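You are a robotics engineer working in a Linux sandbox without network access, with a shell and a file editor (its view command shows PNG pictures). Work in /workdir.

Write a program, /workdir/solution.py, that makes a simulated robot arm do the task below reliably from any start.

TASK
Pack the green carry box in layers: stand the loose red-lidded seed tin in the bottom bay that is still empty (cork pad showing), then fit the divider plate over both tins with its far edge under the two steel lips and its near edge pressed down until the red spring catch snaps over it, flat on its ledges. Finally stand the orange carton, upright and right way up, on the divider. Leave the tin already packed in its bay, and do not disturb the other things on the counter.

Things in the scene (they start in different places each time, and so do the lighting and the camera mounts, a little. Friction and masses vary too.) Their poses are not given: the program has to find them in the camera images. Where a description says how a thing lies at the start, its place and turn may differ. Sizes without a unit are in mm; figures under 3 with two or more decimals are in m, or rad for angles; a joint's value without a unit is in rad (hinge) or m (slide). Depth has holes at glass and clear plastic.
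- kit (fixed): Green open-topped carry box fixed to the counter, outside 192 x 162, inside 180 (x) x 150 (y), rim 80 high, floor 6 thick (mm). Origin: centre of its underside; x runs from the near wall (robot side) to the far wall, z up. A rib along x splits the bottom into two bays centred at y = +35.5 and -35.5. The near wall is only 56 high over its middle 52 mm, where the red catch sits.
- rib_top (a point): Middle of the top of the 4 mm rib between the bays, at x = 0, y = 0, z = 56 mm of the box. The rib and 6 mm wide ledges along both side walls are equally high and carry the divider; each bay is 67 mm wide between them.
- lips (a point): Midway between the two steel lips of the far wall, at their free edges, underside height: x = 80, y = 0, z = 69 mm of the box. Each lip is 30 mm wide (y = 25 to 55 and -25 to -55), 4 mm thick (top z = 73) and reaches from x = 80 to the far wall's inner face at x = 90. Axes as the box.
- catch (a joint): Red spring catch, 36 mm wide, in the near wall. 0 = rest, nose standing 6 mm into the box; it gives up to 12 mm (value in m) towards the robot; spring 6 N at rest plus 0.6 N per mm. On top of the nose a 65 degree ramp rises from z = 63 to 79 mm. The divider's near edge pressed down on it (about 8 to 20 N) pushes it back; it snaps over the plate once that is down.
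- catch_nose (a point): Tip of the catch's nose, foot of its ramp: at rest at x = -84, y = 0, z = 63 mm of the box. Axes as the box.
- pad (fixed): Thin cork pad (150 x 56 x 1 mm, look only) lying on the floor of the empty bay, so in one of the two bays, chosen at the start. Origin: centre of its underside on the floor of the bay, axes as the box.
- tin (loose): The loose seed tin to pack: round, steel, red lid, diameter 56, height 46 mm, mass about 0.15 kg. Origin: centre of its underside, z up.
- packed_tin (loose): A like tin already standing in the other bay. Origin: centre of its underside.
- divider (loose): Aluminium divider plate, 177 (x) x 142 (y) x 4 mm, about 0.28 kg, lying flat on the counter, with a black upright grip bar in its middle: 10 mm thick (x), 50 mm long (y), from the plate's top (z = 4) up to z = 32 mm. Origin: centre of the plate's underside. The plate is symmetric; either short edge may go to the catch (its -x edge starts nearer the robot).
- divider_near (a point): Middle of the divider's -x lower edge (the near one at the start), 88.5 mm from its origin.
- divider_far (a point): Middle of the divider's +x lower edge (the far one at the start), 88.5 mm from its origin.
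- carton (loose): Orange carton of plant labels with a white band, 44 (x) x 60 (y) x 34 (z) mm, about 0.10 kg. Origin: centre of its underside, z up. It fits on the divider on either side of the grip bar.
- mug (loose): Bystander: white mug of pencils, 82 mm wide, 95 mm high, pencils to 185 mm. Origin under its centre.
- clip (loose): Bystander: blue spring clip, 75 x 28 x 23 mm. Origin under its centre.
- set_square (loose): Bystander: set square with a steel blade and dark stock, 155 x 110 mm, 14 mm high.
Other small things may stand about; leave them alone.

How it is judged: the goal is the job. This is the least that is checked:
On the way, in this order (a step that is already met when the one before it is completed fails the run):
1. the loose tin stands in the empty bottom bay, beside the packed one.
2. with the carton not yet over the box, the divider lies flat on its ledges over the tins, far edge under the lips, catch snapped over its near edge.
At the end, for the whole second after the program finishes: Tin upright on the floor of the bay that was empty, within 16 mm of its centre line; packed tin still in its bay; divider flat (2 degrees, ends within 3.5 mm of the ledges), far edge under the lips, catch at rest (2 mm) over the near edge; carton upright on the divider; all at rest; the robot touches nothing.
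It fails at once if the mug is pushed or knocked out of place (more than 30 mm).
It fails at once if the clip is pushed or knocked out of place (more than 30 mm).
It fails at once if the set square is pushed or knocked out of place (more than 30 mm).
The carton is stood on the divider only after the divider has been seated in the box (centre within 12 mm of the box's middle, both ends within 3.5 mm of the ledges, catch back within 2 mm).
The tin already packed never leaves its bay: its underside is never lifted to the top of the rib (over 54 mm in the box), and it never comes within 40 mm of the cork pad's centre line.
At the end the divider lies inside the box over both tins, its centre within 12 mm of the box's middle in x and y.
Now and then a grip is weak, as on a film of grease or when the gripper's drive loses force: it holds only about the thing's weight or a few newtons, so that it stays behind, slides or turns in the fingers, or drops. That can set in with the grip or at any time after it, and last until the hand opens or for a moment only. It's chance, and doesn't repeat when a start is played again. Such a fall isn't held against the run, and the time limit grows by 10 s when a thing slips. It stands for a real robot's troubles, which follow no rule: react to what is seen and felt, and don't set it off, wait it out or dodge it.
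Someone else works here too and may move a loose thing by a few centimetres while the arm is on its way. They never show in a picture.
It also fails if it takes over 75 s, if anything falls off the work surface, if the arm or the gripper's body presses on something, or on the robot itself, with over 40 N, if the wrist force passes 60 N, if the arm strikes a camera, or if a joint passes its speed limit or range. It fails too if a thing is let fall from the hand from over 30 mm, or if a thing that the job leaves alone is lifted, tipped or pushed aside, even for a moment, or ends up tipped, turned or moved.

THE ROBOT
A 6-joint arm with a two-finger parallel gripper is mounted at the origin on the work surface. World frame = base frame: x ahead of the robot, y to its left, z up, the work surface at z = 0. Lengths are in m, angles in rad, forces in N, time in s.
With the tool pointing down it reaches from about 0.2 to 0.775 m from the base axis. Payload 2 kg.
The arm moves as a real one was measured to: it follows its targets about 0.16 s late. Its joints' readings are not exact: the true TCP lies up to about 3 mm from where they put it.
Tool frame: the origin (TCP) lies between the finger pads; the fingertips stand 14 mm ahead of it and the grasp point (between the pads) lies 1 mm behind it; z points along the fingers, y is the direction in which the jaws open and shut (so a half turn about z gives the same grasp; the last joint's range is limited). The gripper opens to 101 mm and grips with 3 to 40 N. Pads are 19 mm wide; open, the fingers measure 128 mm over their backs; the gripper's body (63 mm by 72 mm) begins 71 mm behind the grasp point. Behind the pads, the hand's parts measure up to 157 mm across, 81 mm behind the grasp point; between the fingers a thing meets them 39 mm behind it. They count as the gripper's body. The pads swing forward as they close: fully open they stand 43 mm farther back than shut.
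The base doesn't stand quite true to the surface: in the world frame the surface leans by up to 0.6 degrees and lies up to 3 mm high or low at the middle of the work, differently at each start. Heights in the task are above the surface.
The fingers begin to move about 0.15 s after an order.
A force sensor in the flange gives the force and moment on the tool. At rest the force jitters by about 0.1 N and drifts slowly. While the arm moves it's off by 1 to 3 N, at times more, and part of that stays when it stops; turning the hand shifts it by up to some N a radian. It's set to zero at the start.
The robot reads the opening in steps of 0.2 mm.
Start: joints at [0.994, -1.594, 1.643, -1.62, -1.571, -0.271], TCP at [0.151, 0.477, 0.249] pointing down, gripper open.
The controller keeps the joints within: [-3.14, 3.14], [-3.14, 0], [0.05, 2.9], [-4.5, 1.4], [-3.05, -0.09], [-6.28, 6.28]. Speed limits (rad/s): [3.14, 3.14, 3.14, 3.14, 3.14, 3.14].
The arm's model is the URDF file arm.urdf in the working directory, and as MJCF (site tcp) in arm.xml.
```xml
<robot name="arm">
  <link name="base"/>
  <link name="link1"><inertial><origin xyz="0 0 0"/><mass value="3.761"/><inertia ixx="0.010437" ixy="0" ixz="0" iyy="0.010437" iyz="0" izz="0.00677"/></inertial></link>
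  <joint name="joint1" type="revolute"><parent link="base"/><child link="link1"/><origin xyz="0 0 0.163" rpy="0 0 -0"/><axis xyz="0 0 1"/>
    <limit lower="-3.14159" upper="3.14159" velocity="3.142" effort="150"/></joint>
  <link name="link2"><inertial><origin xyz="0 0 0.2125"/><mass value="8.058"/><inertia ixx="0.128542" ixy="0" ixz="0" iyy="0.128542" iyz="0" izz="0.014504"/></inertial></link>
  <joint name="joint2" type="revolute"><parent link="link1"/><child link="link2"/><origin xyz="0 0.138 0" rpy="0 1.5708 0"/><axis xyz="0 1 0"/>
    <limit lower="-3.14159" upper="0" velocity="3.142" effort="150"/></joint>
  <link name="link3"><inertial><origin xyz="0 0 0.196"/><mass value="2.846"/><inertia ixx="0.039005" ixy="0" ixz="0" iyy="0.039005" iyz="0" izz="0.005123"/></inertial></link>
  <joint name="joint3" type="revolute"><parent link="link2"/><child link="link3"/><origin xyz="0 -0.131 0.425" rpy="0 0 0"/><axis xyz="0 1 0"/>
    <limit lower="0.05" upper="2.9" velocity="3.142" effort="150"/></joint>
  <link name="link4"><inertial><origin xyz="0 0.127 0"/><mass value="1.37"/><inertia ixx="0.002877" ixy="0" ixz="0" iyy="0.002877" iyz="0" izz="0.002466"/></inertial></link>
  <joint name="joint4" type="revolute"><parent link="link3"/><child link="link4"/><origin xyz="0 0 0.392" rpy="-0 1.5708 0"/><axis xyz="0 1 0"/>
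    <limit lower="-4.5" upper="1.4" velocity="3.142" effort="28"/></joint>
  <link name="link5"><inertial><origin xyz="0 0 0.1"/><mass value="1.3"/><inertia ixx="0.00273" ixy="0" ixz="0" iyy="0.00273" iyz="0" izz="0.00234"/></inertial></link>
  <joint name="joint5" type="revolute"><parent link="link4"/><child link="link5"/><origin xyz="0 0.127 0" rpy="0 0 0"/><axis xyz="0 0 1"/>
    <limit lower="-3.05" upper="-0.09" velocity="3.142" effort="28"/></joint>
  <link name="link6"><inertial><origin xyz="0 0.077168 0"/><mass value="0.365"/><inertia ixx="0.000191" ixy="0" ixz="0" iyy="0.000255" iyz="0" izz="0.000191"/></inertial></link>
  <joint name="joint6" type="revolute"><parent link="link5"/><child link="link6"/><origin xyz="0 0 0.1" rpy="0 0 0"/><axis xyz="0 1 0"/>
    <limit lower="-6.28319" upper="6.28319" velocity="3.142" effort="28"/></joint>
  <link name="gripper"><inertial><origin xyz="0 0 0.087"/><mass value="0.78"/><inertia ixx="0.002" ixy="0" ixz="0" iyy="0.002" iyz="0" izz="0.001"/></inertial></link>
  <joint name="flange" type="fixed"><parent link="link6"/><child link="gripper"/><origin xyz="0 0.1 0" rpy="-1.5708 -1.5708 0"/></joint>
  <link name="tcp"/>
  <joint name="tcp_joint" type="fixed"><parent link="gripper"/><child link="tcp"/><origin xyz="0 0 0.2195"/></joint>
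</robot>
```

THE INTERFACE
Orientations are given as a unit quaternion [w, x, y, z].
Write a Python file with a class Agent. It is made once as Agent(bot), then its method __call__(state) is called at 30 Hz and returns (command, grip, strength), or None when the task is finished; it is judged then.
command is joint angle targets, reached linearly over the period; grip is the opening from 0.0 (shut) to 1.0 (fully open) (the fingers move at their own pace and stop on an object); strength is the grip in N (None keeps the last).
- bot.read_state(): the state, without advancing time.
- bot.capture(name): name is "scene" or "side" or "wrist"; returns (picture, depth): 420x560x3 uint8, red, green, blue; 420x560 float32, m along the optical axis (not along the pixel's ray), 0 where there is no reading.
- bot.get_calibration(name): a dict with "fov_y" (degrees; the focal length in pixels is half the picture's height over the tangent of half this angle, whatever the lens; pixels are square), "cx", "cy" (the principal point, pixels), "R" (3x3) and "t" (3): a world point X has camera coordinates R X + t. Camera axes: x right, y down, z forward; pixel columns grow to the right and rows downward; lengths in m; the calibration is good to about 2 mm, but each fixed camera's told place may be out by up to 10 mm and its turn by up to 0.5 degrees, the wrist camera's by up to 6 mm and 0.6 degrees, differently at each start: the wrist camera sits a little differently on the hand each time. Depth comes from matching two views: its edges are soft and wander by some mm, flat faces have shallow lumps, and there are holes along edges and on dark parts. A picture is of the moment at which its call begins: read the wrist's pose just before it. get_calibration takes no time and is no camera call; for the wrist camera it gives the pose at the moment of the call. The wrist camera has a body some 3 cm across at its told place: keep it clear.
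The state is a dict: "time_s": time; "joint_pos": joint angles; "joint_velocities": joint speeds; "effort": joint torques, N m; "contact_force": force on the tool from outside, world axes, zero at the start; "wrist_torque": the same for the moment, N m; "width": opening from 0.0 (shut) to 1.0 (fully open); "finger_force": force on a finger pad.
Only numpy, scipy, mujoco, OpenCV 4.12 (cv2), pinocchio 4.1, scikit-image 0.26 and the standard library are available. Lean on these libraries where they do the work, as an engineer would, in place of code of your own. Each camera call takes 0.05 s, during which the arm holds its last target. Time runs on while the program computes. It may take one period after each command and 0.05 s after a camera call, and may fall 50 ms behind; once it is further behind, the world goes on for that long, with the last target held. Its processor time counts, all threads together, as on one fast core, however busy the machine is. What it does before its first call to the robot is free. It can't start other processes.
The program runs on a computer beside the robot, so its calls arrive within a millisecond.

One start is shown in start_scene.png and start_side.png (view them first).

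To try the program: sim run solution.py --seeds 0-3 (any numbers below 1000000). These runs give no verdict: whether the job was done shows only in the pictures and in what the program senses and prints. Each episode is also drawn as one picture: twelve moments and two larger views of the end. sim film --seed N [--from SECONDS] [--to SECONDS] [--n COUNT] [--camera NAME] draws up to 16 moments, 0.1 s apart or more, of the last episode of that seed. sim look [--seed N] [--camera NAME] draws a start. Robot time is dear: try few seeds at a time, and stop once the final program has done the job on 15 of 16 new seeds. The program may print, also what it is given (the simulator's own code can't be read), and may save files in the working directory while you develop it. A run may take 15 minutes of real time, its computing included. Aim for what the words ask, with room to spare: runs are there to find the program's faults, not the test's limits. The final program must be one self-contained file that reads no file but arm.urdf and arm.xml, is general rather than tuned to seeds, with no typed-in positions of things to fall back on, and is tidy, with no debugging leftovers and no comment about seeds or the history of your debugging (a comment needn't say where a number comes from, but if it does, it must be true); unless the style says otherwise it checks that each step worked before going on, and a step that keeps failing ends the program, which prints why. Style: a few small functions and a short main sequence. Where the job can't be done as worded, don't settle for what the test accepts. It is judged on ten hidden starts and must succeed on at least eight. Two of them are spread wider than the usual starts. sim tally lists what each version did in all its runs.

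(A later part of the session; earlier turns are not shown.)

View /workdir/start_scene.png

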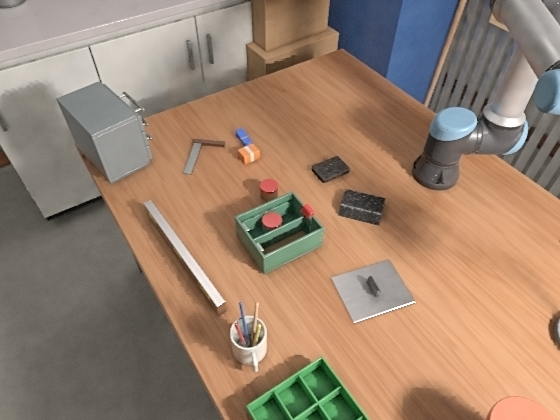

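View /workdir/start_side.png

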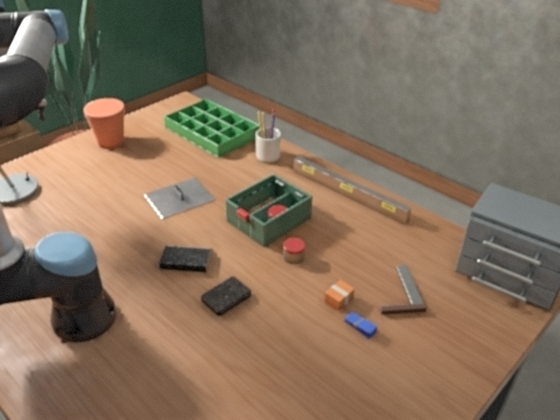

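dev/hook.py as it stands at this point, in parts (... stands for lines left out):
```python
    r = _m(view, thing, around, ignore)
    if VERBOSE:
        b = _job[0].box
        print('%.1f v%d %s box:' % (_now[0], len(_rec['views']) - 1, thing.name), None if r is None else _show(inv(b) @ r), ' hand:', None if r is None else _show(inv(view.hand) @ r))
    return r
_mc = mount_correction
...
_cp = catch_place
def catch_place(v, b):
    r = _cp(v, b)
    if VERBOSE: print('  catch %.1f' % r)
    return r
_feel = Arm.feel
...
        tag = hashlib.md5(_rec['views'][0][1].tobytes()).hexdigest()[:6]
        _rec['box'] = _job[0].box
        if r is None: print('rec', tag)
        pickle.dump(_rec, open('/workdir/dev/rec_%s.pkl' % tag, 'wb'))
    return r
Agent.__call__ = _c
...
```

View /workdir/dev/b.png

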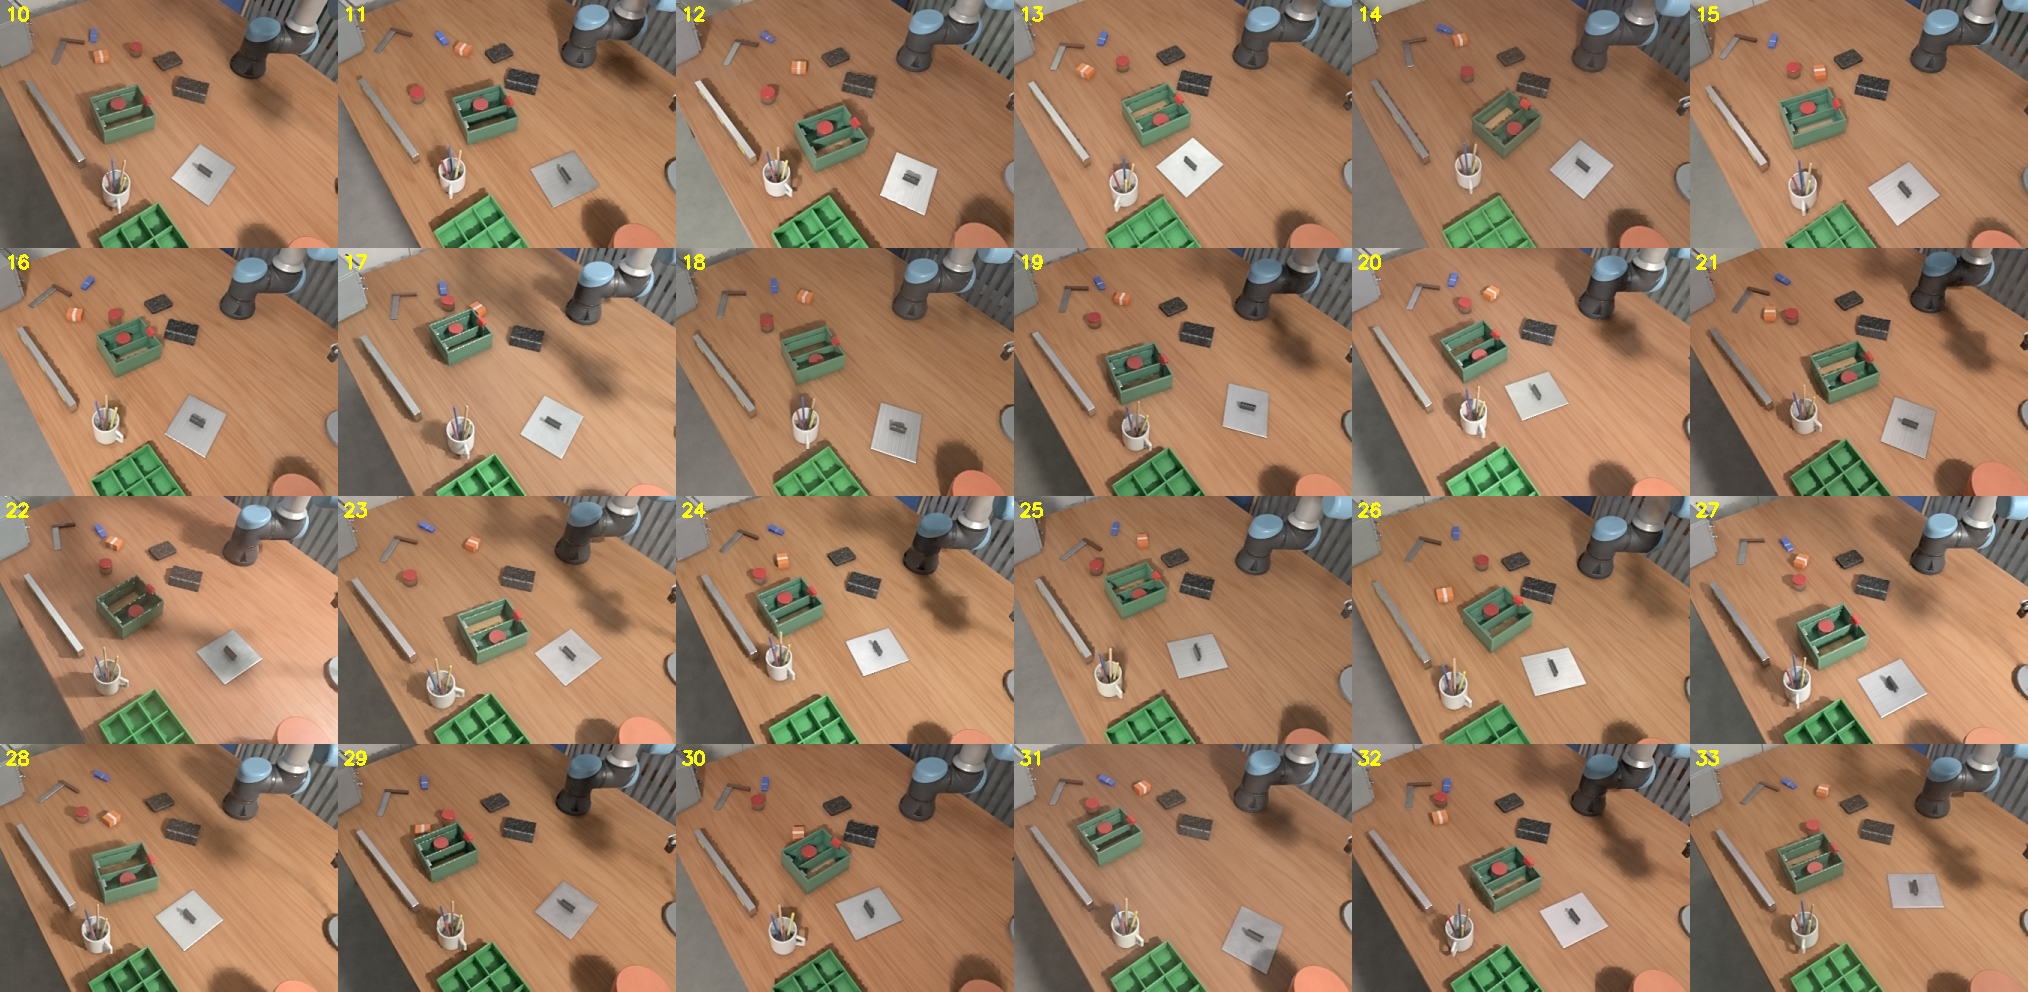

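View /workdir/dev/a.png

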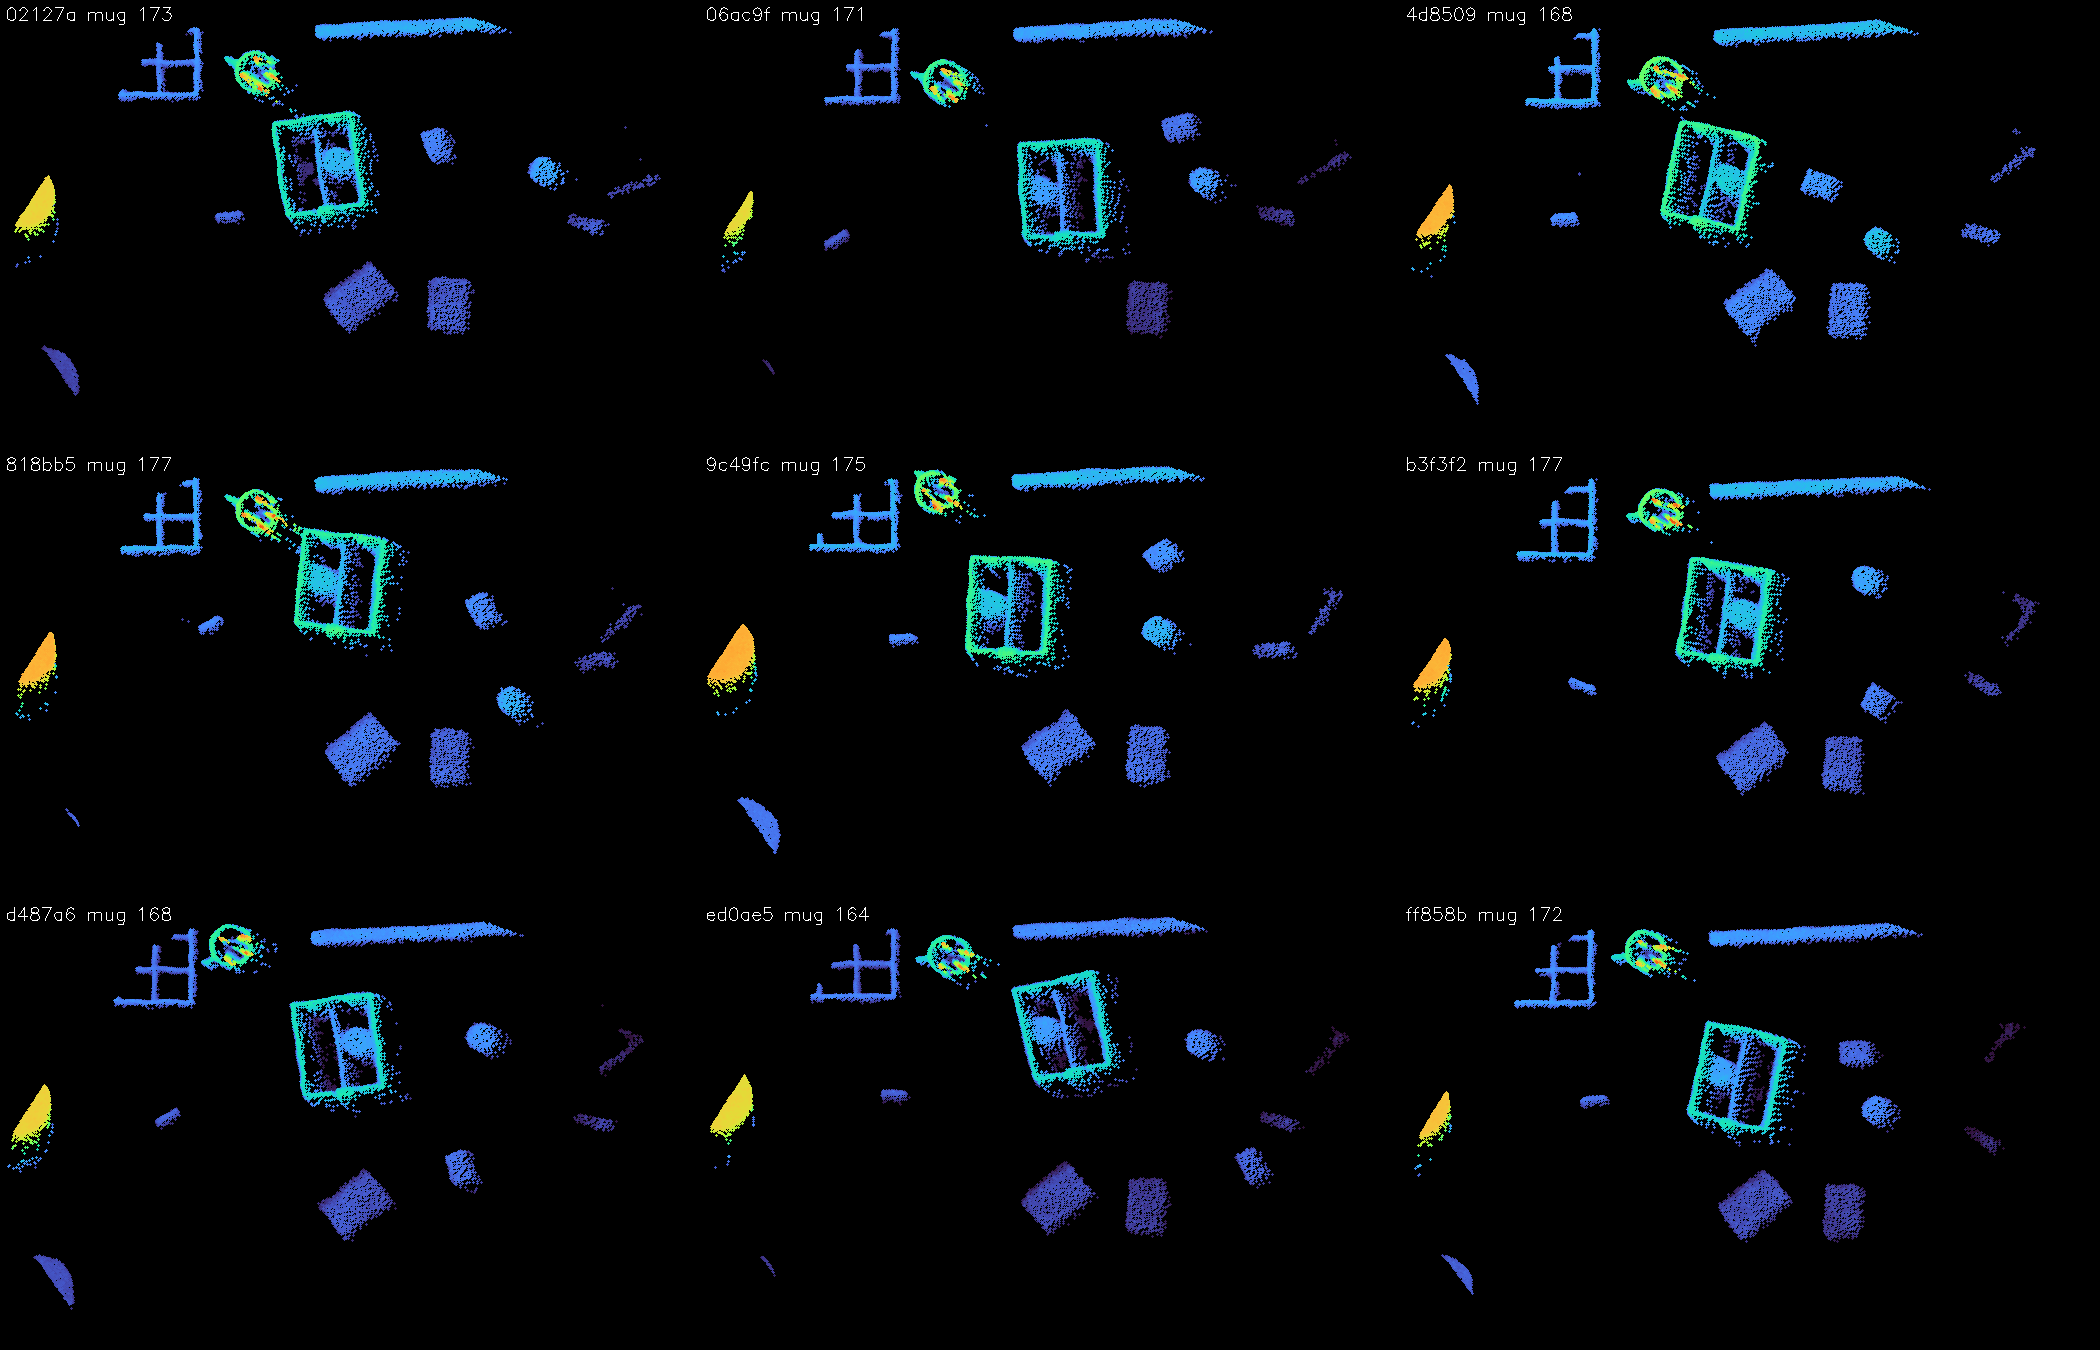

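```bash
cd /workdir && cat > solution.py <<'EOF'
"""Pack the carry box: tin into the empty bay, divider over the tins, carton on top.

The cameras say roughly where a thing is; the wrist camera then measures it before the
grasp, in the hand and after it is put down. Lengths are in mm and angles in degrees.
Poses are 4x4 matrices, a loose thing's being that of its top face. Whatever moves the
arm is a generator that yields once per control period.
"""
from collections import namedtuple

import cv2
import mujoco
import numpy as np
from numpy.linalg import inv, norm
from scipy import ndimage
from scipy.optimize import least_squares
from scipy.spatial.transform import Rotation

RATE, TRIES = 30, 4
FULL_OPENING, FINGERTIP, GRIP_FORCE = 101, 14, 18
INSIDE, FLOOR, LEDGE, RIM = (180, 150), 6, 56, 80
BAY_Y, LIP_EDGE, FAR_WALL = 35.5, 80, 90

# grips: (turn of the jaws from the long side, width held); reach: fingertips below the top face
Thing = namedtuple("Thing", "name size corner height grips reach")
TIN = Thing("tin", (56, 56), 28, 46, [(turn, 56) for turn in range(0, 360, 15)], 32)
DIVIDER = Thing("divider", (177, 142), 0, 4, [(0, 10), (180, 10)], -4)
CARTON = Thing("carton", (60, 44), 0, 34, [(0, 60), (90, 44), (180, 60), (270, 44)], 27)
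BOX = Thing("box", (192, 162), 0, RIM, [], 0)


class Setback(Exception):
    """A step went wrong and may be tried again."""


# ---------------------------------------------------------------- geometry

def pose(x=0, y=0, z=0, roll=0, pitch=0, yaw=0):
    result = np.eye(4)
    result[:3, :3] = Rotation.from_euler("xyz", [roll, pitch, yaw], degrees=True).as_matrix()
    result[:3, 3] = x, y, z
    return result


JAWS_ALONG_X = pose(roll=180, yaw=90)


def local(frame, points):
    return (points - frame[:3, 3]) @ frame[:3, :3]


def heading(vector):
    return np.degrees(np.arctan2(vector[1], vector[0]))


def tilt(frame):
    return np.degrees(np.arccos(min(abs(frame[2, 2]), 1)))


def difference(start, goal):
    """The shift and the rotation vector (rad) that lead from one pose to another."""
    return goal[:3, 3] - start[:3, 3], Rotation.from_matrix(goal[:3, :3] @ start[:3, :3].T).as_rotvec()


def outline_distance(points, size, corner=0):
    """Signed distance in x and y from a centred rectangle with rounded corners."""
    beyond = np.abs(points[:, :2]) - np.divide(size, 2) + corner
    return norm(np.maximum(beyond, 0), axis=1) + np.minimum(beyond.max(axis=1), 0) - corner


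def bounding_rectangle(points):
    """The planar pose, x along the long side, of the least rectangle around the points."""
    centre, (a, b), angle = cv2.minAreaRect(points[:, :2].astype(np.float32))
    return pose(*centre, yaw=angle + 90 * (b > a))


def fit_plane(points, tolerance):
    """A frame on the upward-facing plane that holds most of the points, or None."""
    if len(points) < 150:
        return None
    points = points[::1 + len(points) // 2000]
    a, b, c = points[np.random.default_rng(0).integers(len(points), size=(3, 80))]
    normals = np.cross(b - a, c - a)
    areas = norm(normals, axis=1)
    close = np.abs(points @ normals.T - (a * normals).sum(axis=1)) < tolerance * areas
    close &= np.abs(normals[:, 2]) > 0.75 * areas
    inliers = close[:, close.sum(axis=0).argmax()]
    if inliers.sum() < 50:
        return None
    for _ in range(3):
        centre = points[inliers].mean(axis=0)
        normal = np.linalg.eigh(np.cov(points[inliers].T))[1][:, 0]
        inliers = np.abs((points - centre) @ normal) < tolerance
    frame = pose(*centre)
    frame[:3, :3] = Rotation.align_vectors(np.copysign(1, normal[2]) * normal, [0, 0, 1])[0].as_matrix()
    return frame


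def fit_outline(points, guess, size, corner=0):
    """Slide and turn a pose in its plane to put its outline on the points; also the share it fits."""
    points = local(guess, points)

    def misfit(p):
        return outline_distance(local(pose(p[0], p[1], yaw=p[2]), points), size, corner)

    p = np.zeros(3)
    for scale in (8, 2):  # the small pull on the turn keeps a round outline well-posed
        p = least_squares(lambda p: np.r_[misfit(p), 0.1 * p[2]], p, loss="cauchy", f_scale=scale, max_nfev=15).x
    return guess @ pose(p[0], p[1], yaw=p[2]), np.mean(np.abs(misfit(p)) < 4)


# ---------------------------------------------------------------- vision

def told_pose(calibration):
    extrinsic = np.eye(4)
    extrinsic[:3, :3], extrinsic[:3, 3] = calibration["R"], 1000 * np.asarray(calibration["t"])
    return inv(extrinsic)


class View:
    """One picture as world points, with their height above the counter and a colour mask per thing."""

    def __init__(self, rgb, depth, calibration, camera, hand, known_reds):
        focal = depth.shape[0] / 2 / np.tan(np.radians(calibration["fov_y"]) / 2)
        v, u = np.indices(depth.shape)
        rays = np.dstack([(u - calibration["cx"]) / focal, (v - calibration["cy"]) / focal, np.ones(u.shape)])
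        self.eye, self.rays, self.hand = camera[:3, 3], rays @ camera[:3, :3].T, hand
        self.points = self.eye + self.rays * (1000 * depth[..., None])
        self.has_depth = depth > 0
        x, z = self.points[..., 0], self.points[..., 2]
        self.valid = self.has_depth & (x > 0) & self.near((0, 0), 900) & ~self.near((0, 0), 170) & (z < hand[2, 3] + 45)
        counter = fit_plane(self.points[self.valid & (np.abs(z) < 20)], 1 + 3 * np.median(depth) ** 2)
        self.counter = np.eye(4) if counter is None else counter
        self.height = (self.points - self.counter[:3, 3]) @ self.counter[:3, 2]

        hue, sat, val = cv2.split(cv2.cvtColor(rgb, cv2.COLOR_RGB2HSV))
        raised = self.valid & (self.height > 22)
        self.red = raised & ((hue < 6) | (hue > 168)) & (sat > 50) & (val > 60)
        self.masks = {
            "tin": self.red.copy(),
            "carton": raised & (hue >= 6) & (hue < 20) & (sat > 85) & (val > 110),
            "box": raised & (hue > 38) & (hue < 100) & (sat > 40),
            "divider": self.valid & (sat < 45) & (val > 90) & (self.height > 2.5 - 4 * depth ** 2),
        }
        for point in known_reds:
            self.masks["tin"][self.red] &= norm(self.points[self.red] - point, axis=1) > 33

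    def near(self, point, radius):
        return (self.points[..., 0] - point[0]) ** 2 + (self.points[..., 1] - point[1]) ** 2 < radius ** 2

    def obstacles(self):
        """Points of whatever stands on the counter, less the soft edges."""
        standing = self.valid & (self.height > 7) & (self.points[..., 2] < min(self.hand[2, 3] - 20, 220))
        return self.points[ndimage.binary_erosion(standing | ~self.has_depth) & standing]


def sightings(view, thing):
    """The mismatch in size and the rough place of each patch of a thing's colour."""
    mask = view.masks[thing.name]
    points, heights = view.points[mask], view.height[mask]
    cells = tuple((points[:, :2] // 8 + [0, 120]).astype(int).T)
    grid = np.zeros((120, 240), bool)
    grid[cells] = True
    labels = ndimage.label(ndimage.binary_dilation(grid, np.ones((2, 2))), np.ones((3, 3)))[0][cells]
    for label in np.flatnonzero(np.bincount(labels) > 30):
        patch = points[labels == label]
        frame = bounding_rectangle(patch)
        low, high = np.percentile(local(frame, patch), [2, 98], axis=0)
        mismatch = np.abs((high - low)[:2] / thing.size - 1).sum()
        mismatch += min(abs(np.percentile(heights[labels == label], 90) - thing.height) / 100, 0.3)
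        yield mismatch, (frame @ [*(low + high)[:2] / 2, high[2], 1])[:3]


def measure(view, thing, where):
    """The pose of a thing's top face, part of which lies in the given pixels, or None."""
    seeds = view.masks[thing.name] & where
    plane = fit_plane(view.points[seeds], 1)
    if plane is None:
        return None
    flat = view.valid & ~view.masks["box"] & (np.abs((view.points - plane[:3, 3]) @ plane[:3, 2]) < 1.6)
    flat = cv2.morphologyEx(flat.astype(np.uint8), cv2.MORPH_CLOSE, np.ones((3, 3)))
    labels = ndimage.label(cv2.morphologyEx(flat, cv2.MORPH_OPEN, np.ones((5, 5))))[0]
    votes = np.bincount(labels[seeds], minlength=2)[1:]
    if votes.max() < 100:
        return None
    face = (labels == 1 + votes.argmax()).astype(np.uint8)
    u, v = cv2.findContours(face, cv2.RETR_EXTERNAL, cv2.CHAIN_APPROX_NONE)[0][0][:, 0].T
    rays = view.rays[v, u]
    edge = view.eye + rays * ((plane[:3, 3] - view.eye) @ plane[:3, 2] / (rays @ plane[:3, 2]))[:, None]
    top, share = fit_outline(edge, plane @ bounding_rectangle(local(plane, edge)), thing.size, thing.corner)
    area = cv2.contourArea(local(top, edge)[:, :2].astype(np.float32))
    return top if share > 0.55 and area > 0.5 * np.prod(thing.size) else None


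def measure_box(view, guess):
    """The box's pose from its rim, refined on the inner faces of its walls, or None."""
    green = view.masks["box"] & view.near(guess[:3, 3], 170)
    rim = view.points[green & (np.abs(view.height - RIM) < 2.5)]
    if len(rim) < 300:
        return None
    x, y, _ = local(view.counter, guess[:3, 3])
    guess = view.counter @ pose(x, y, yaw=heading(guess[:3, 0]))
    box, share = fit_outline(rim[::3], guess, np.add(BOX.size, INSIDE) / 2)
    walls = view.points[green & (view.height > RIM - 18) & (view.height < RIM - 4)]
    walls = walls[np.abs(outline_distance(local(box, walls), INSIDE)) < 2.5]
    return fit_outline(walls[::2], box, INSIDE)[0] if share > 0.8 and len(walls) > 200 else None


def catch_place(view, box):
    """The middle of the catch's top along the box's x, or nan if it is hidden."""
    x, y, z = local(box, view.points[view.red]).T
    top = (np.abs(x + 95) < 25) & (np.abs(y) < 14) & (z > 76)
    return np.median(x[top]) if top.sum() > 20 else np.nan


def mount_correction(view):
    """The wrist camera's error in the tool frame, from where it sees the two open fingers."""
    points = local(view.hand, view.points[view.has_depth])
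    seen = []
    for side in (-1, 1):
        finger = points[(np.abs(points - [5, 56 * side, -36]) < [20, 16, 16]).all(axis=1)]
        x = np.percentile(finger[:, 0], 75)
        flank, pad = finger[np.abs(finger[:, 0] - x) < 1.5], finger[finger[:, 0] < x - 3]
        end = np.percentile(flank[:, 2], 95)
        seen.append([np.median(flank[:, 0]), np.median(pad[pad[:, 2] < end, 1]), end])
    true_midpoint = (10.2, 0, -33)
    return pose(*true_midpoint, yaw=90 - heading(np.subtract(seen[1], seen[0]))) @ pose(*-np.mean(seen, axis=0))


# ---------------------------------------------------------------- robot

def fingertip(opening):
    """How far the fingertips stand ahead of the TCP; they swing back on links as the jaws open."""
    link, offset = 55, 3.2
    return FINGERTIP - link + np.sqrt(link ** 2 - (offset + opening / 2) ** 2)


class Robot:
    def __init__(self, bot):
        self.model = mujoco.MjModel.from_xml_path("arm.xml")
        self.data = mujoco.MjData(self.model)
        self.bot, self.state = bot, bot.read_state()
        self.joints = np.array(self.state["joint_pos"])
        self.target = self.forward(self.joints)
        self.mount = inv(self.target) @ told_pose(bot.get_calibration("wrist"))
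        self.opening = FULL_OPENING
        self.held = self.held_width = self.picked_at = None
        self.known_reds = []  # the packed tin and the catch, not to be taken for the loose tin
        self.obstacles = self.view("scene").obstacles()

    @property
    def width(self):
        return self.state["width"] * FULL_OPENING

    def forward(self, joints):
        self.data.qpos[:] = joints
        mujoco.mj_kinematics(self.model, self.data)
        hand = np.eye(4)
        hand[:3, :3], hand[:3, 3] = self.data.site_xmat[0].reshape(3, 3), 1000 * self.data.site_xpos[0]
        return hand

    def solve(self, goal):
        """Joint angles for a pose, continuing from the present ones, or None."""
        joints, jacobian = self.joints.copy(), np.zeros((6, 6))
        low, high = self.model.jnt_range.T
        for _ in range(60):
            shift, turn = difference(self.forward(joints), goal)
            if norm(shift) < 0.01 and norm(turn) < 1e-5:
                return joints if ((joints > low + 0.05) & (joints < high - 0.05)).all() else None
            mujoco.mj_comPos(self.model, self.data)
            mujoco.mj_jacSite(self.model, self.data, jacobian[:3], jacobian[3:], 0)
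            step = np.linalg.lstsq(jacobian, np.r_[shift / 1000, turn], rcond=1e-3)[0]
            joints += step / max(1, np.abs(step).max() / 0.3)
        return None

    def tick(self):
        """Let one period pass, and notice if the load has gone."""
        yield
        if self.held and self.width < self.held_width - 6:
            lost, self.held = self.held, None
            raise Setback(f"the {lost.name} slipped out of the fingers")

    def glide(self, goal, fractions, is_contact):
        """Follow a straight line; on contact stay where the hand really is and return True."""
        start = self.target
        shift, turn = difference(start, goal)
        for fraction in fractions:
            point = pose(*start[:3, 3] + fraction * shift)
            point[:3, :3] = Rotation.from_rotvec(fraction * turn).as_matrix() @ start[:3, :3]
            joints = self.solve(point)
            if joints is None or np.abs(joints - self.joints).max() * RATE > 2.9:
                raise Setback("the hand cannot follow its path")
            self.joints, self.target = joints, point
            yield from self.tick()
            if is_contact(self.state["contact_force"]):
                self.joints = np.array(self.state["joint_pos"])
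                self.target = self.forward(self.joints)
                return True
        return False

    def move(self, goal, speed=330):
        """A smooth move that expects no contact."""
        joints = self.solve(goal)
        if joints is None:
            raise Setback("a pose is out of reach")
        distance = norm(difference(self.target, goal)[0])
        seconds = max(distance / speed, np.sqrt(distance / 500), np.abs(joints - self.joints).max() / 1.25, 0.1)
        t = np.linspace(0, 1, int(seconds * RATE) + 2)[1:]
        limit = max(18, norm(self.state["contact_force"]) + 12)
        if (yield from self.glide(goal, t ** 3 * (10 - 15 * t + 6 * t ** 2), lambda force: norm(force) > limit)):
            raise Setback("the hand met something")

    def feel(self, goal, speed, limit=4):
        """Creep towards a pose until the force has changed by the limit."""
        yield from self.settle()
        rest = self.state["contact_force"]
        steps = int(norm(difference(self.target, goal)[0]) / speed * RATE) + 1
        fractions = np.minimum(np.arange(1, steps + 6) / steps, 1)
        yield from self.glide(goal, fractions, lambda force: norm(force - rest) > limit)

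    def travel(self, goal, radius=100, hang=FINGERTIP, speed=330):
        """Go to a pose over whatever stands on the way, given how wide and low the hand and its load reach."""
        start, (shift, turn) = self.target[:3, 3], difference(self.target, goal)
        if norm(shift[:2]) > 8 or norm(turn) > 0.1:
            offsets = self.obstacles[:, :2] - start[:2]
            along = np.clip(offsets @ shift[:2] / max(shift[:2] @ shift[:2], 1), 0, 1)
            top = self.obstacles[norm(offsets - np.outer(along, shift[:2]), axis=1) < radius, 2].max(initial=0)
            level = top + (15 if top < 120 else 35) + hang  # thin pencil tips read too low
            for end in (self.target, goal):
                if end[2, 3] < level:
                    yield from self.move(pose(z=level - end[2, 3]) @ end, speed)
        yield from self.move(goal, speed)

    def settle(self):
        for _ in range(RATE // 2):
            if norm(difference(self.forward(self.state["joint_pos"]), self.target)[0]) < 0.3:
                return
            yield from self.tick()

    def jaws(self, opening):
        """Set the opening and wait until the fingers reach it or are stopped."""
        self.opening, widths = opening, []
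        while abs(self.width - opening) > 1.5 and len(widths) < 2 * RATE:
            yield
            widths.append(self.width)
            if len(widths) > 10 and np.ptp(widths[-4:]) < 0.3:
                return

    def view(self, name):
        hand = self.forward(self.bot.read_state()["joint_pos"])
        calibration = self.bot.get_calibration(name)
        camera = hand @ self.mount if name == "wrist" else told_pose(calibration)
        return View(*self.bot.capture(name), calibration, camera, hand, self.known_reds)

    def look(self):
        yield from self.settle()
        return self.view("wrist")

    def above(self, x, y, z):
        """The hand pointing down at a place, turned as it is now."""
        return pose(x, y, z, yaw=heading(self.target[:3, 1])) @ JAWS_ALONG_X

    def clearance(self, hand, opening, obstacles):
        """The least gap between obstacles and the fingers, their links and the camera on the way down to a pose."""
        points, tip = local(hand, obstacles), fingertip(opening)
        parts = [((0, 0, tip + 5), (21, opening + 27)), ((0, 0, tip - 40), (36, opening + 58)),
                 (self.mount[:3, 3] + [0, 0, 45], (40, 40))]
        return min(outline_distance(points[points[:, 2] < end[2]] - end, size).min(initial=100) for end, size in parts)

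    def choose(self, options, obstacles):
        """Of (pose, opening, ...) options, the one that has room enough and needs the least turning."""
        def cost(option):
            joints = self.solve(option[0])
            if joints is None:
                return np.inf
            turning = abs(joints[5] - self.joints[5]) + 2 * max(abs(joints[5]) - 4, 0)
            return turning - min(self.clearance(*option[:2], obstacles), 15)
        return min(options, key=cost)


# ---------------------------------------------------------------- handling

def find(robot, thing):
    """The rough place of a thing, and the view that shows it best."""
    found = []
    for camera in ("scene", "side", "wrist"):
        view = robot.view(camera)
        found += [(mismatch, place, view) for mismatch, place in sightings(view, thing) if mismatch < 0.8]
        if any(sighting[0] < 0.25 for sighting in found):
            break
    if not found:
        raise Setback(f"no camera shows the {thing.name}")
    return min(found, key=lambda sighting: sighting[0])[1:]


def plan_grasp(robot, view, thing, top):
    """The hand's pose, its opening and the width it will hold."""
    points = view.obstacles()[::3]
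    others = points[outline_distance(local(top, points), thing.size, thing.corner) > 4]
    hand, opening, width = robot.choose(
        [(top @ pose(z=fingertip(width) - thing.reach, yaw=turn) @ JAWS_ALONG_X, width + spare, width)
         for spare in (20, 10) for turn, width in thing.grips], others[norm(others - top[:3, 3], axis=1) < 250])
    if robot.clearance(hand, opening, others) < 0:
        raise Setback(f"there is no room for the fingers beside the {thing.name}")
    return hand, opening, width


def grasp(robot, thing):
    """Close the fingers on a thing, following it if it is moved meanwhile; return its pose."""
    place, _ = find(robot, thing)
    robot.opening = FULL_OPENING
    yield from robot.travel(robot.above(*place + [0, 0, 110]))
    for looks in range(4):
        view = yield from robot.look()
        top = measure(view, thing, view.near(place, 70))
        if top is None or tilt(top) > 35:
            raise Setback(f"the {thing.name} is not seen lying top up")
        hand, opening, width = plan_grasp(robot, view, thing, top)
        robot.opening = opening
        if looks and norm(top[:3, 3] - place) < 4:
            break
        place = top[:3, 3]
        yield from robot.travel(hand @ pose(z=-50), radius=75, hang=0)
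    else:
        raise Setback(f"the {thing.name} keeps moving")
    yield from robot.move(hand @ pose(z=-45))
    yield from robot.jaws(opening)
    yield from robot.move(hand, 70)
    yield from robot.settle()
    yield from robot.jaws(0)
    if abs(robot.width - width) > 5:
        raise Setback(f"the fingers missed the {thing.name}")
    robot.held, robot.held_width, robot.picked_at = thing, robot.width, hand
    return top


def look_in_hand(robot):
    """The held thing's pose in the tool frame, its x axis along the jaws."""
    thing = robot.held
    view = yield from robot.look()
    past_grip = local(view.hand, view.points)[..., 2] - fingertip(robot.held_width) + thing.reach
    top = measure(view, thing, view.near(view.hand[:3, 3], 70) & (past_grip > -20) & (past_grip < 35))
    if top is None:
        raise Setback(f"the {thing.name} is not seen in the hand")
    grip = inv(view.hand) @ top
    if tilt(grip) > 15:
        raise Setback(f"the {thing.name} has turned in the fingers")
    jaws = heading(grip[1, :3])
    return grip @ pose(yaw=jaws if thing.corner else 90 * round(jaws / 90))


def carry(robot, goal):
    """Bring the held thing to a pose or its half turn; return what turns its poses into the hand's."""
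    thing = robot.held
    yield from robot.move(pose(z=35) @ robot.target, 120)
    grip = yield from look_in_hand(robot)
    if grip[2, 3] - fingertip(robot.held_width) + thing.reach > 5 or robot.state["finger_force"] < GRIP_FORCE / 2:
        raise Setback(f"the grip on the {thing.name} is weak")
    turns = [(pose(z=-80) @ goal @ turn @ inv(grip), 0, turn) for turn in (pose(), pose(yaw=180))]
    turn = robot.choose(turns, robot.obstacles[robot.obstacles[:, 2] > 120])[2]
    radius = max(norm(thing.size) / 2 + 20, 90)
    yield from robot.travel(goal @ turn @ inv(grip), radius, grip[2, 3] + thing.height, 250)
    return turn @ inv((yield from look_in_hand(robot)))


def release(robot):
    """Let go and back out."""
    robot.held = None
    yield from robot.jaws(min(robot.width + 16, FULL_OPENING))
    yield from robot.move(robot.target @ pose(z=-50))


def recover(robot):
    """Put back whatever is still held, and rise to where the wrist camera has a wide view."""
    try:
        if robot.held:
            yield from robot.travel(robot.picked_at @ pose(z=-30), radius=135, hang=50, speed=200)
            yield from robot.feel(robot.picked_at, 20, limit=6)
    except Setback:
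        if robot.held:
            raise
    yield from release(robot)
    robot.opening = FULL_OPENING
    x, y, z = robot.target[:3, 3]
    yield from robot.move(robot.above(x, y, max(z, 200)))
    yield from robot.settle()


# ---------------------------------------------------------------- the job

class Job:
    def __init__(self, robot):
        self.robot = robot
        self.box = self.bay = self.catch_rest = None

    def run(self):
        try:
            for step in (self.survey, self.pack_tin, self.fit_divider, self.pack_carton):
                yield from self.attempt(step)
            print("Packed: tin in its bay, divider seated, carton on top.")
        except Setback as setback:
            print(f"Giving up: {setback}")

    def attempt(self, step):
        for failures in range(TRIES):
            try:
                if failures:
                    yield from recover(self.robot)
                return (yield from step())
            except Setback as setback:
                print(f"{self.robot.state['time_s']:.1f} s, {step.__name__}: {setback}")
        raise Setback(f"{step.__name__} failed {TRIES} times")

    def go_over_box(self):
        poses = [self.box @ pose(z=185, yaw=turn) @ JAWS_ALONG_X @ pose(x=-15) for turn in (0, 180)]
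        yield from self.robot.travel(self.robot.choose([(hand, 0) for hand in poses], np.empty((0, 3)))[0])

    def look_into_box(self):
        """A view from above the box, which also measures the box afresh."""
        yield from self.go_over_box()
        view = yield from self.robot.look()
        box = measure_box(view, self.box)
        if box is None:
            raise Setback("the box's rim is not seen")
        self.box = box
        return view

    def survey(self):
        """Find the box and its empty bay, and correct the wrist camera's mount."""
        robot = self.robot
        centre, view = find(robot, BOX)
        catch = view.points[view.red & (view.height > 62) & view.near(centre, 125) & ~view.near(centre, 75)]
        if len(catch) < 5:
            raise Setback("the catch is not seen")
        self.box = pose(*centre[:2], yaw=heading(centre - np.median(catch, axis=0)))
        yield from self.go_over_box()
        robot.mount = mount_correction((yield from robot.look())) @ robot.mount
        view = yield from self.look_into_box()
        red = local(self.box, view.points[view.red])
        lid = red[(np.abs(red - [0, 0, FLOOR + TIN.height]) < [90, 70, 3]).all(axis=1)]
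        if len(lid) < 200:
            raise Setback("the packed tin is not seen")
        self.bay, self.catch_rest = -BAY_Y * np.sign(lid[:, 1].mean()), catch_place(view, self.box)
        robot.known_reds = [(self.box @ [*point, 1])[:3] for point in (lid.mean(axis=0), (self.catch_rest, 0, 72))]

    def pack_tin(self):
        yield from self.stand(TIN, pose(0, self.bay, FLOOR), slack=(65, 10))

    def pack_carton(self):
        yield from self.stand(CARTON, pose(-45, 0, LEDGE + DIVIDER.height, yaw=90), slack=(55, 25))

    def stand(self, thing, base, slack):
        """Stand a thing on a base given in the box's frame, the jaws along the base's x."""
        robot, top = self.robot, base @ pose(z=thing.height)
        if not self.stands((yield from robot.look()), thing, top, slack):
            goal, height = self.box @ top, RIM + 20 - base[2, 3]
            yield from grasp(robot, thing)
            to_hand = yield from carry(robot, goal @ pose(z=height))
            yield from robot.move(goal @ pose(z=height - 5) @ to_hand)
            yield from robot.move(goal @ pose(z=4) @ to_hand, 70)
            yield from robot.feel(goal @ pose(z=-3) @ to_hand, 8)
            yield from release(robot)
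        if not self.stands((yield from self.look_into_box()), thing, top, slack):
            raise Setback(f"the {thing.name} does not stand in its place")

    def stands(self, view, thing, top, slack):
        """Whether a thing's top face is level, at its height and within the slack of its place."""
        seen = measure(view, thing, view.near((self.box @ top)[:3, 3], 70))
        if seen is None:
            return False
        error = inv(self.box @ top) @ seen
        return tilt(error) < 4 and (np.abs(error[:3, 3]) < [*slack, 3]).all()

    def fit_divider(self):
        state = self.divider_state((yield from self.robot.look()))
        if state is None:
            yield from self.hook_divider()
            state = self.divider_state((yield from self.look_into_box()))
        if state == "hooked":
            yield from self.press_divider()
            state = self.divider_state((yield from self.look_into_box()))
        if state != "seated":
            raise Setback("the divider is not seated")

    def divider_ends(self, top):
        """The middles of the divider's near and far lower edges in the box's frame."""
        ends = [inv(self.box) @ top @ [side * DIVIDER.size[0] / 2, 0, -DIVIDER.height, 1] for side in (-1, 1)]
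        return sorted((end[:3] for end in ends), key=lambda end: end[0])

    def divider_state(self, view):
        """'seated', 'hooked' (far edge under the lips, near edge on the catch) or None."""
        top = measure(view, DIVIDER, view.near(self.box[:3, 3], 70))
        if top is None:
            return None
        near, far = self.divider_ends(top)
        if far[0] < LIP_EDGE + 3 or far[2] > LEDGE + 5 or near[2] > RIM - 3 or max(abs(near[1]), abs(far[1])) > 8:
            return None
        flat = max(abs(near[2] - LEDGE), abs(far[2] - LEDGE)) < 2
        return "seated" if flat and abs(catch_place(view, self.box) - self.catch_rest) < 1.5 else "hooked"

    def hook_divider(self):
        """Slide the divider under the lips, far edge low, and leave its near edge on the catch."""
        robot, entry = self.robot, LIP_EDGE - 7

        def far_edge_at(x, z, slope=10):
            return self.box @ pose(x, 0, z, pitch=slope) @ pose(-DIVIDER.size[0] / 2, 0, DIVIDER.height)

        near, far = self.divider_ends((yield from grasp(robot, DIVIDER)))
        if entry < far[0] < FAR_WALL + 3 and LEDGE - 4 < far[2] < LEDGE + 12:  # a fall left it under the lips
            back = self.box[:3, :3] @ (near - far) * (far[0] - entry) / DIVIDER.size[0]
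            yield from robot.feel(pose(*back) @ robot.target, 15, limit=8)
        to_hand = yield from carry(robot, far_edge_at(entry, RIM + 20))
        yield from robot.move(far_edge_at(entry, RIM + 8) @ to_hand)
        yield from robot.move(far_edge_at(entry, LEDGE + 3.5) @ to_hand, 40)
        yield from robot.feel(far_edge_at(FAR_WALL + 2, LEDGE + 3.5) @ to_hand, 10)
        wall = self.divider_ends(robot.target @ inv(to_hand))[1][0]
        if wall < FAR_WALL - 3.5:
            yield from robot.move(far_edge_at(entry, LEDGE + 3.5) @ to_hand, 30)
            raise Setback("the divider stopped short of the far wall")
        yield from robot.move(far_edge_at(wall - 0.8, LEDGE + 2.5, 8.5) @ to_hand, 20)
        yield from robot.feel(far_edge_at(wall - 0.6, LEDGE + 1.5, 5) @ to_hand, 10)
        yield from release(robot)

    def press_divider(self):
        """Push the near edge past the catch with the shut fingertips."""
        robot = self.robot
        turn = 180 * (robot.target[:3, 1] @ self.box[:3, 0] < 0)

        def tips_at(z):
            return self.box @ pose(-58, 0, z + FINGERTIP, yaw=turn) @ JAWS_ALONG_X

        robot.opening = 0
        yield from robot.move(tips_at(RIM + 30))
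        yield from robot.jaws(0)
        yield from robot.move(tips_at(RIM - 1), 80)
        yield from robot.feel(tips_at(LEDGE + DIVIDER.height + 0.5), 6, limit=30)
        yield from robot.move(tips_at(RIM + 30))


class Agent:
    def __init__(self, bot):
        self.robot = Robot(bot)
        self.steps = Job(self.robot).run()

    def __call__(self, state):
        self.robot.state = state
        try:
            next(self.steps)
        except StopIteration:
            return None
        return self.robot.joints, self.robot.opening / FULL_OPENING, GRIP_FORCE
EOF
cat > dev/hook.py <<'EOF'

# ======== dev recording ========
import pickle, hashlib
np.set_printoptions(precision=1, suppress=True, linewidth=200)
_rec = {'views': [], 'log': []}
_now = [0]
def _show(T):
    return None if T is None else '%s %s' % (T[:3, 3], np.round(Rotation.from_matrix(T[:3, :3]).as_euler('xyz', degrees=True), 1).tolist())
_V = View.__init__
def _vi(self, rgb, depth, cal, cam, hand, reds):
    _rec['views'].append((_now[0], rgb, depth.astype(np.float32), cal, cam, hand, list(reds))); _V(self, rgb, depth, cal, cam, hand, reds)
View.__init__ = _vi
_job = [None]
_m = measure
def measure(view, thing, where):
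    r = _m(view, thing, where)
    if VERBOSE:
        b = _job[0].box
        print('%.1f v%d %s box:' % (_now[0], len(_rec['views']) - 1, thing.name), None if r is None else _show(inv(b) @ r), ' hand:', None if r is None else _show(inv(view.hand) @ r))
    return r
_pg = plan_grasp
def plan_grasp(robot, view, thing, top):
    r = _pg(robot, view, thing, top)
    p = view.obstacles()[::3]; p = p[outline_distance(local(top, p), thing.size, thing.corner) > 4]
    c = robot.clearance(r[0], r[1], p)
    if c < 15: print('%.1f clearance %s %.1f opening %d' % (_now[0], thing.name, c, r[1]))
    return r
_ds = Job.divider_state
def _d(self, view):
    r = _ds(self, view)
    t = _m(view, DIVIDER, view.near(self.box[:3, 3], 70))
    if t is not None: print('%.1f' % _now[0], r, *self.divider_ends(t), 'catch %.1f' % (catch_place(view, self.box) - self.catch_rest))
    return r
Job.divider_state = _d
_J = Job.__init__
def _ji(self, robot):
    _J(self, robot); _job[0] = self; robot.view('side')
Job.__init__ = _ji
_call = Agent.__call__
def _c(self, state):
    _now[0] = state['time_s']
    r = _call(self, state)
    a = self.robot
    _rec['log'].append(np.r_[state['time_s'], a.target[:3, 3], a.forward(state['joint_pos'])[:3, 3], state['contact_force'], a.width, a.opening, state['finger_force'], state['joint_pos']])
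    if r is None or (state['time_s'] > 74 and len(_rec['log']) % 30 == 0):
        tag = hashlib.md5(_rec['views'][0][1].tobytes()).hexdigest()[:6]
        _rec['box'] = _job[0].box
        if r is None: print('rec', tag)
        pickle.dump(_rec, open('/workdir/dev/rec_%s.pkl' % tag, 'wb'))
    return r
Agent.__call__ = _c
VERBOSE = False
EOF
mkdir -p dev/old; mv dev/rec_* dev/old/
cat > dev/coarse.py <<'EOF'
import pickle,sys,glob;sys.path.insert(0,'.')
from solution import *
np.set_printoptions(precision=0,suppress=True,linewidth=200)
for f in sorted(glob.glob(sys.argv[1])):
    r=pickle.load(open(f,'rb'));B=r['box']
    for i in range(int(sys.argv[2])):
        v=View(*r['views'][i][1:6],r['views'][-1][6] if len(r['views'][-1])>6 else [])
        out=[]
        for th in (BOX,TIN,DIVIDER,CARTON):
            s=sorted(sightings(v,th),key=lambda x:x[0])
            out.append('%s '%th.name+' '.join('%.2f%s'%(m,(p-B[:3,3]*(th is BOX))[:2]) for m,p in s[:2] if m<1.1))
        print(f[-10:-4],i,' | '.join(out))
EOF
python dev/coarse.py 'dev/old/rec_*' 1
```

```text
02127a 0 box 0.11[ 9. -1.] 0.67[212. 314.] | tin 0.23[ 554. -393.] 0.30[575.  24.] | divider 0.12[468. 243.] 0.60[572.  53.] | carton 0.12[ 608. -175.] 0.38[ 566. -382.]
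06ac9f 0 box 0.10[6. 3.] 0.74[251. 401.] | tin 0.24[ 538. -309.] 0.43[516.  10.] | divider 0.13[424. 427.] 0.42[548. -36.] | carton 0.10[ 645. -260.] 0.48[ 531. -318.]
4d8509 0 box 0.10[2. 3.] 0.74[218. 296.] | tin 0.27[541.  40.] 0.36[ 414. -263.] | divider 0.15[466. 372.] 0.56[556.  73.] | carton 0.21[ 530. -142.] 0.24[ 412. -250.]
818bb5 0 box 0.34[ 6. -2.] 0.66[134. 354.] | tin 0.42[ 392. -332.] 0.45[638.  52.] | divider 0.12[553. 279.] 1.07[ 471. -502.] | carton 0.15[ 579. -266.] 0.16[ 397. -320.]
9c49fc 0 box 0.09[13.  5.] 0.63[190. 313.] | tin 0.37[ 539. -220.] 0.38[587. 114.] | divider 0.15[524. 298.] 0.43[593.  80.] | carton 0.14[ 689. -225.] 0.40[472.  77.]
b3f3f2 0 box 0.12[-7. 13.] 0.66[176. 344.] | tin 0.26[ 638. -239.] 0.28[573.  12.] | divider 0.13[431. 337.] 0.64[574.  41.] | carton 0.29[ 397. -254.] 0.51[ 644. -222.]
d487a6 0 box 0.08[-2.  6.] 0.63[150. 368.] | tin 0.17[ 626. -267.] 0.22[614. -15.] | divider 0.13[468. 365.] 0.62[606.  16.] | carton 0.26[ 363. -222.] 0.54[ 622. -274.]
ed0ae5 0 box 0.06[11.  5.] 0.62[133. 422.] | tin 0.22[ 612. -306.] 0.35[639.   6.] | divider 0.13[514. 313.] 0.92[630.  14.] | carton 0.19[ 368. -407.] 0.53[536. -65.]
ff858b 0 box 0.13[-4. 15.] 0.68[212. 375.] | tin 0.35[ 479. -261.] 0.41[553.  55.] | divider 0.15[501. 313.] 0.55[549.  15.] | carton 0.12[ 593. -213.] 0.17[ 475. -253.]
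```

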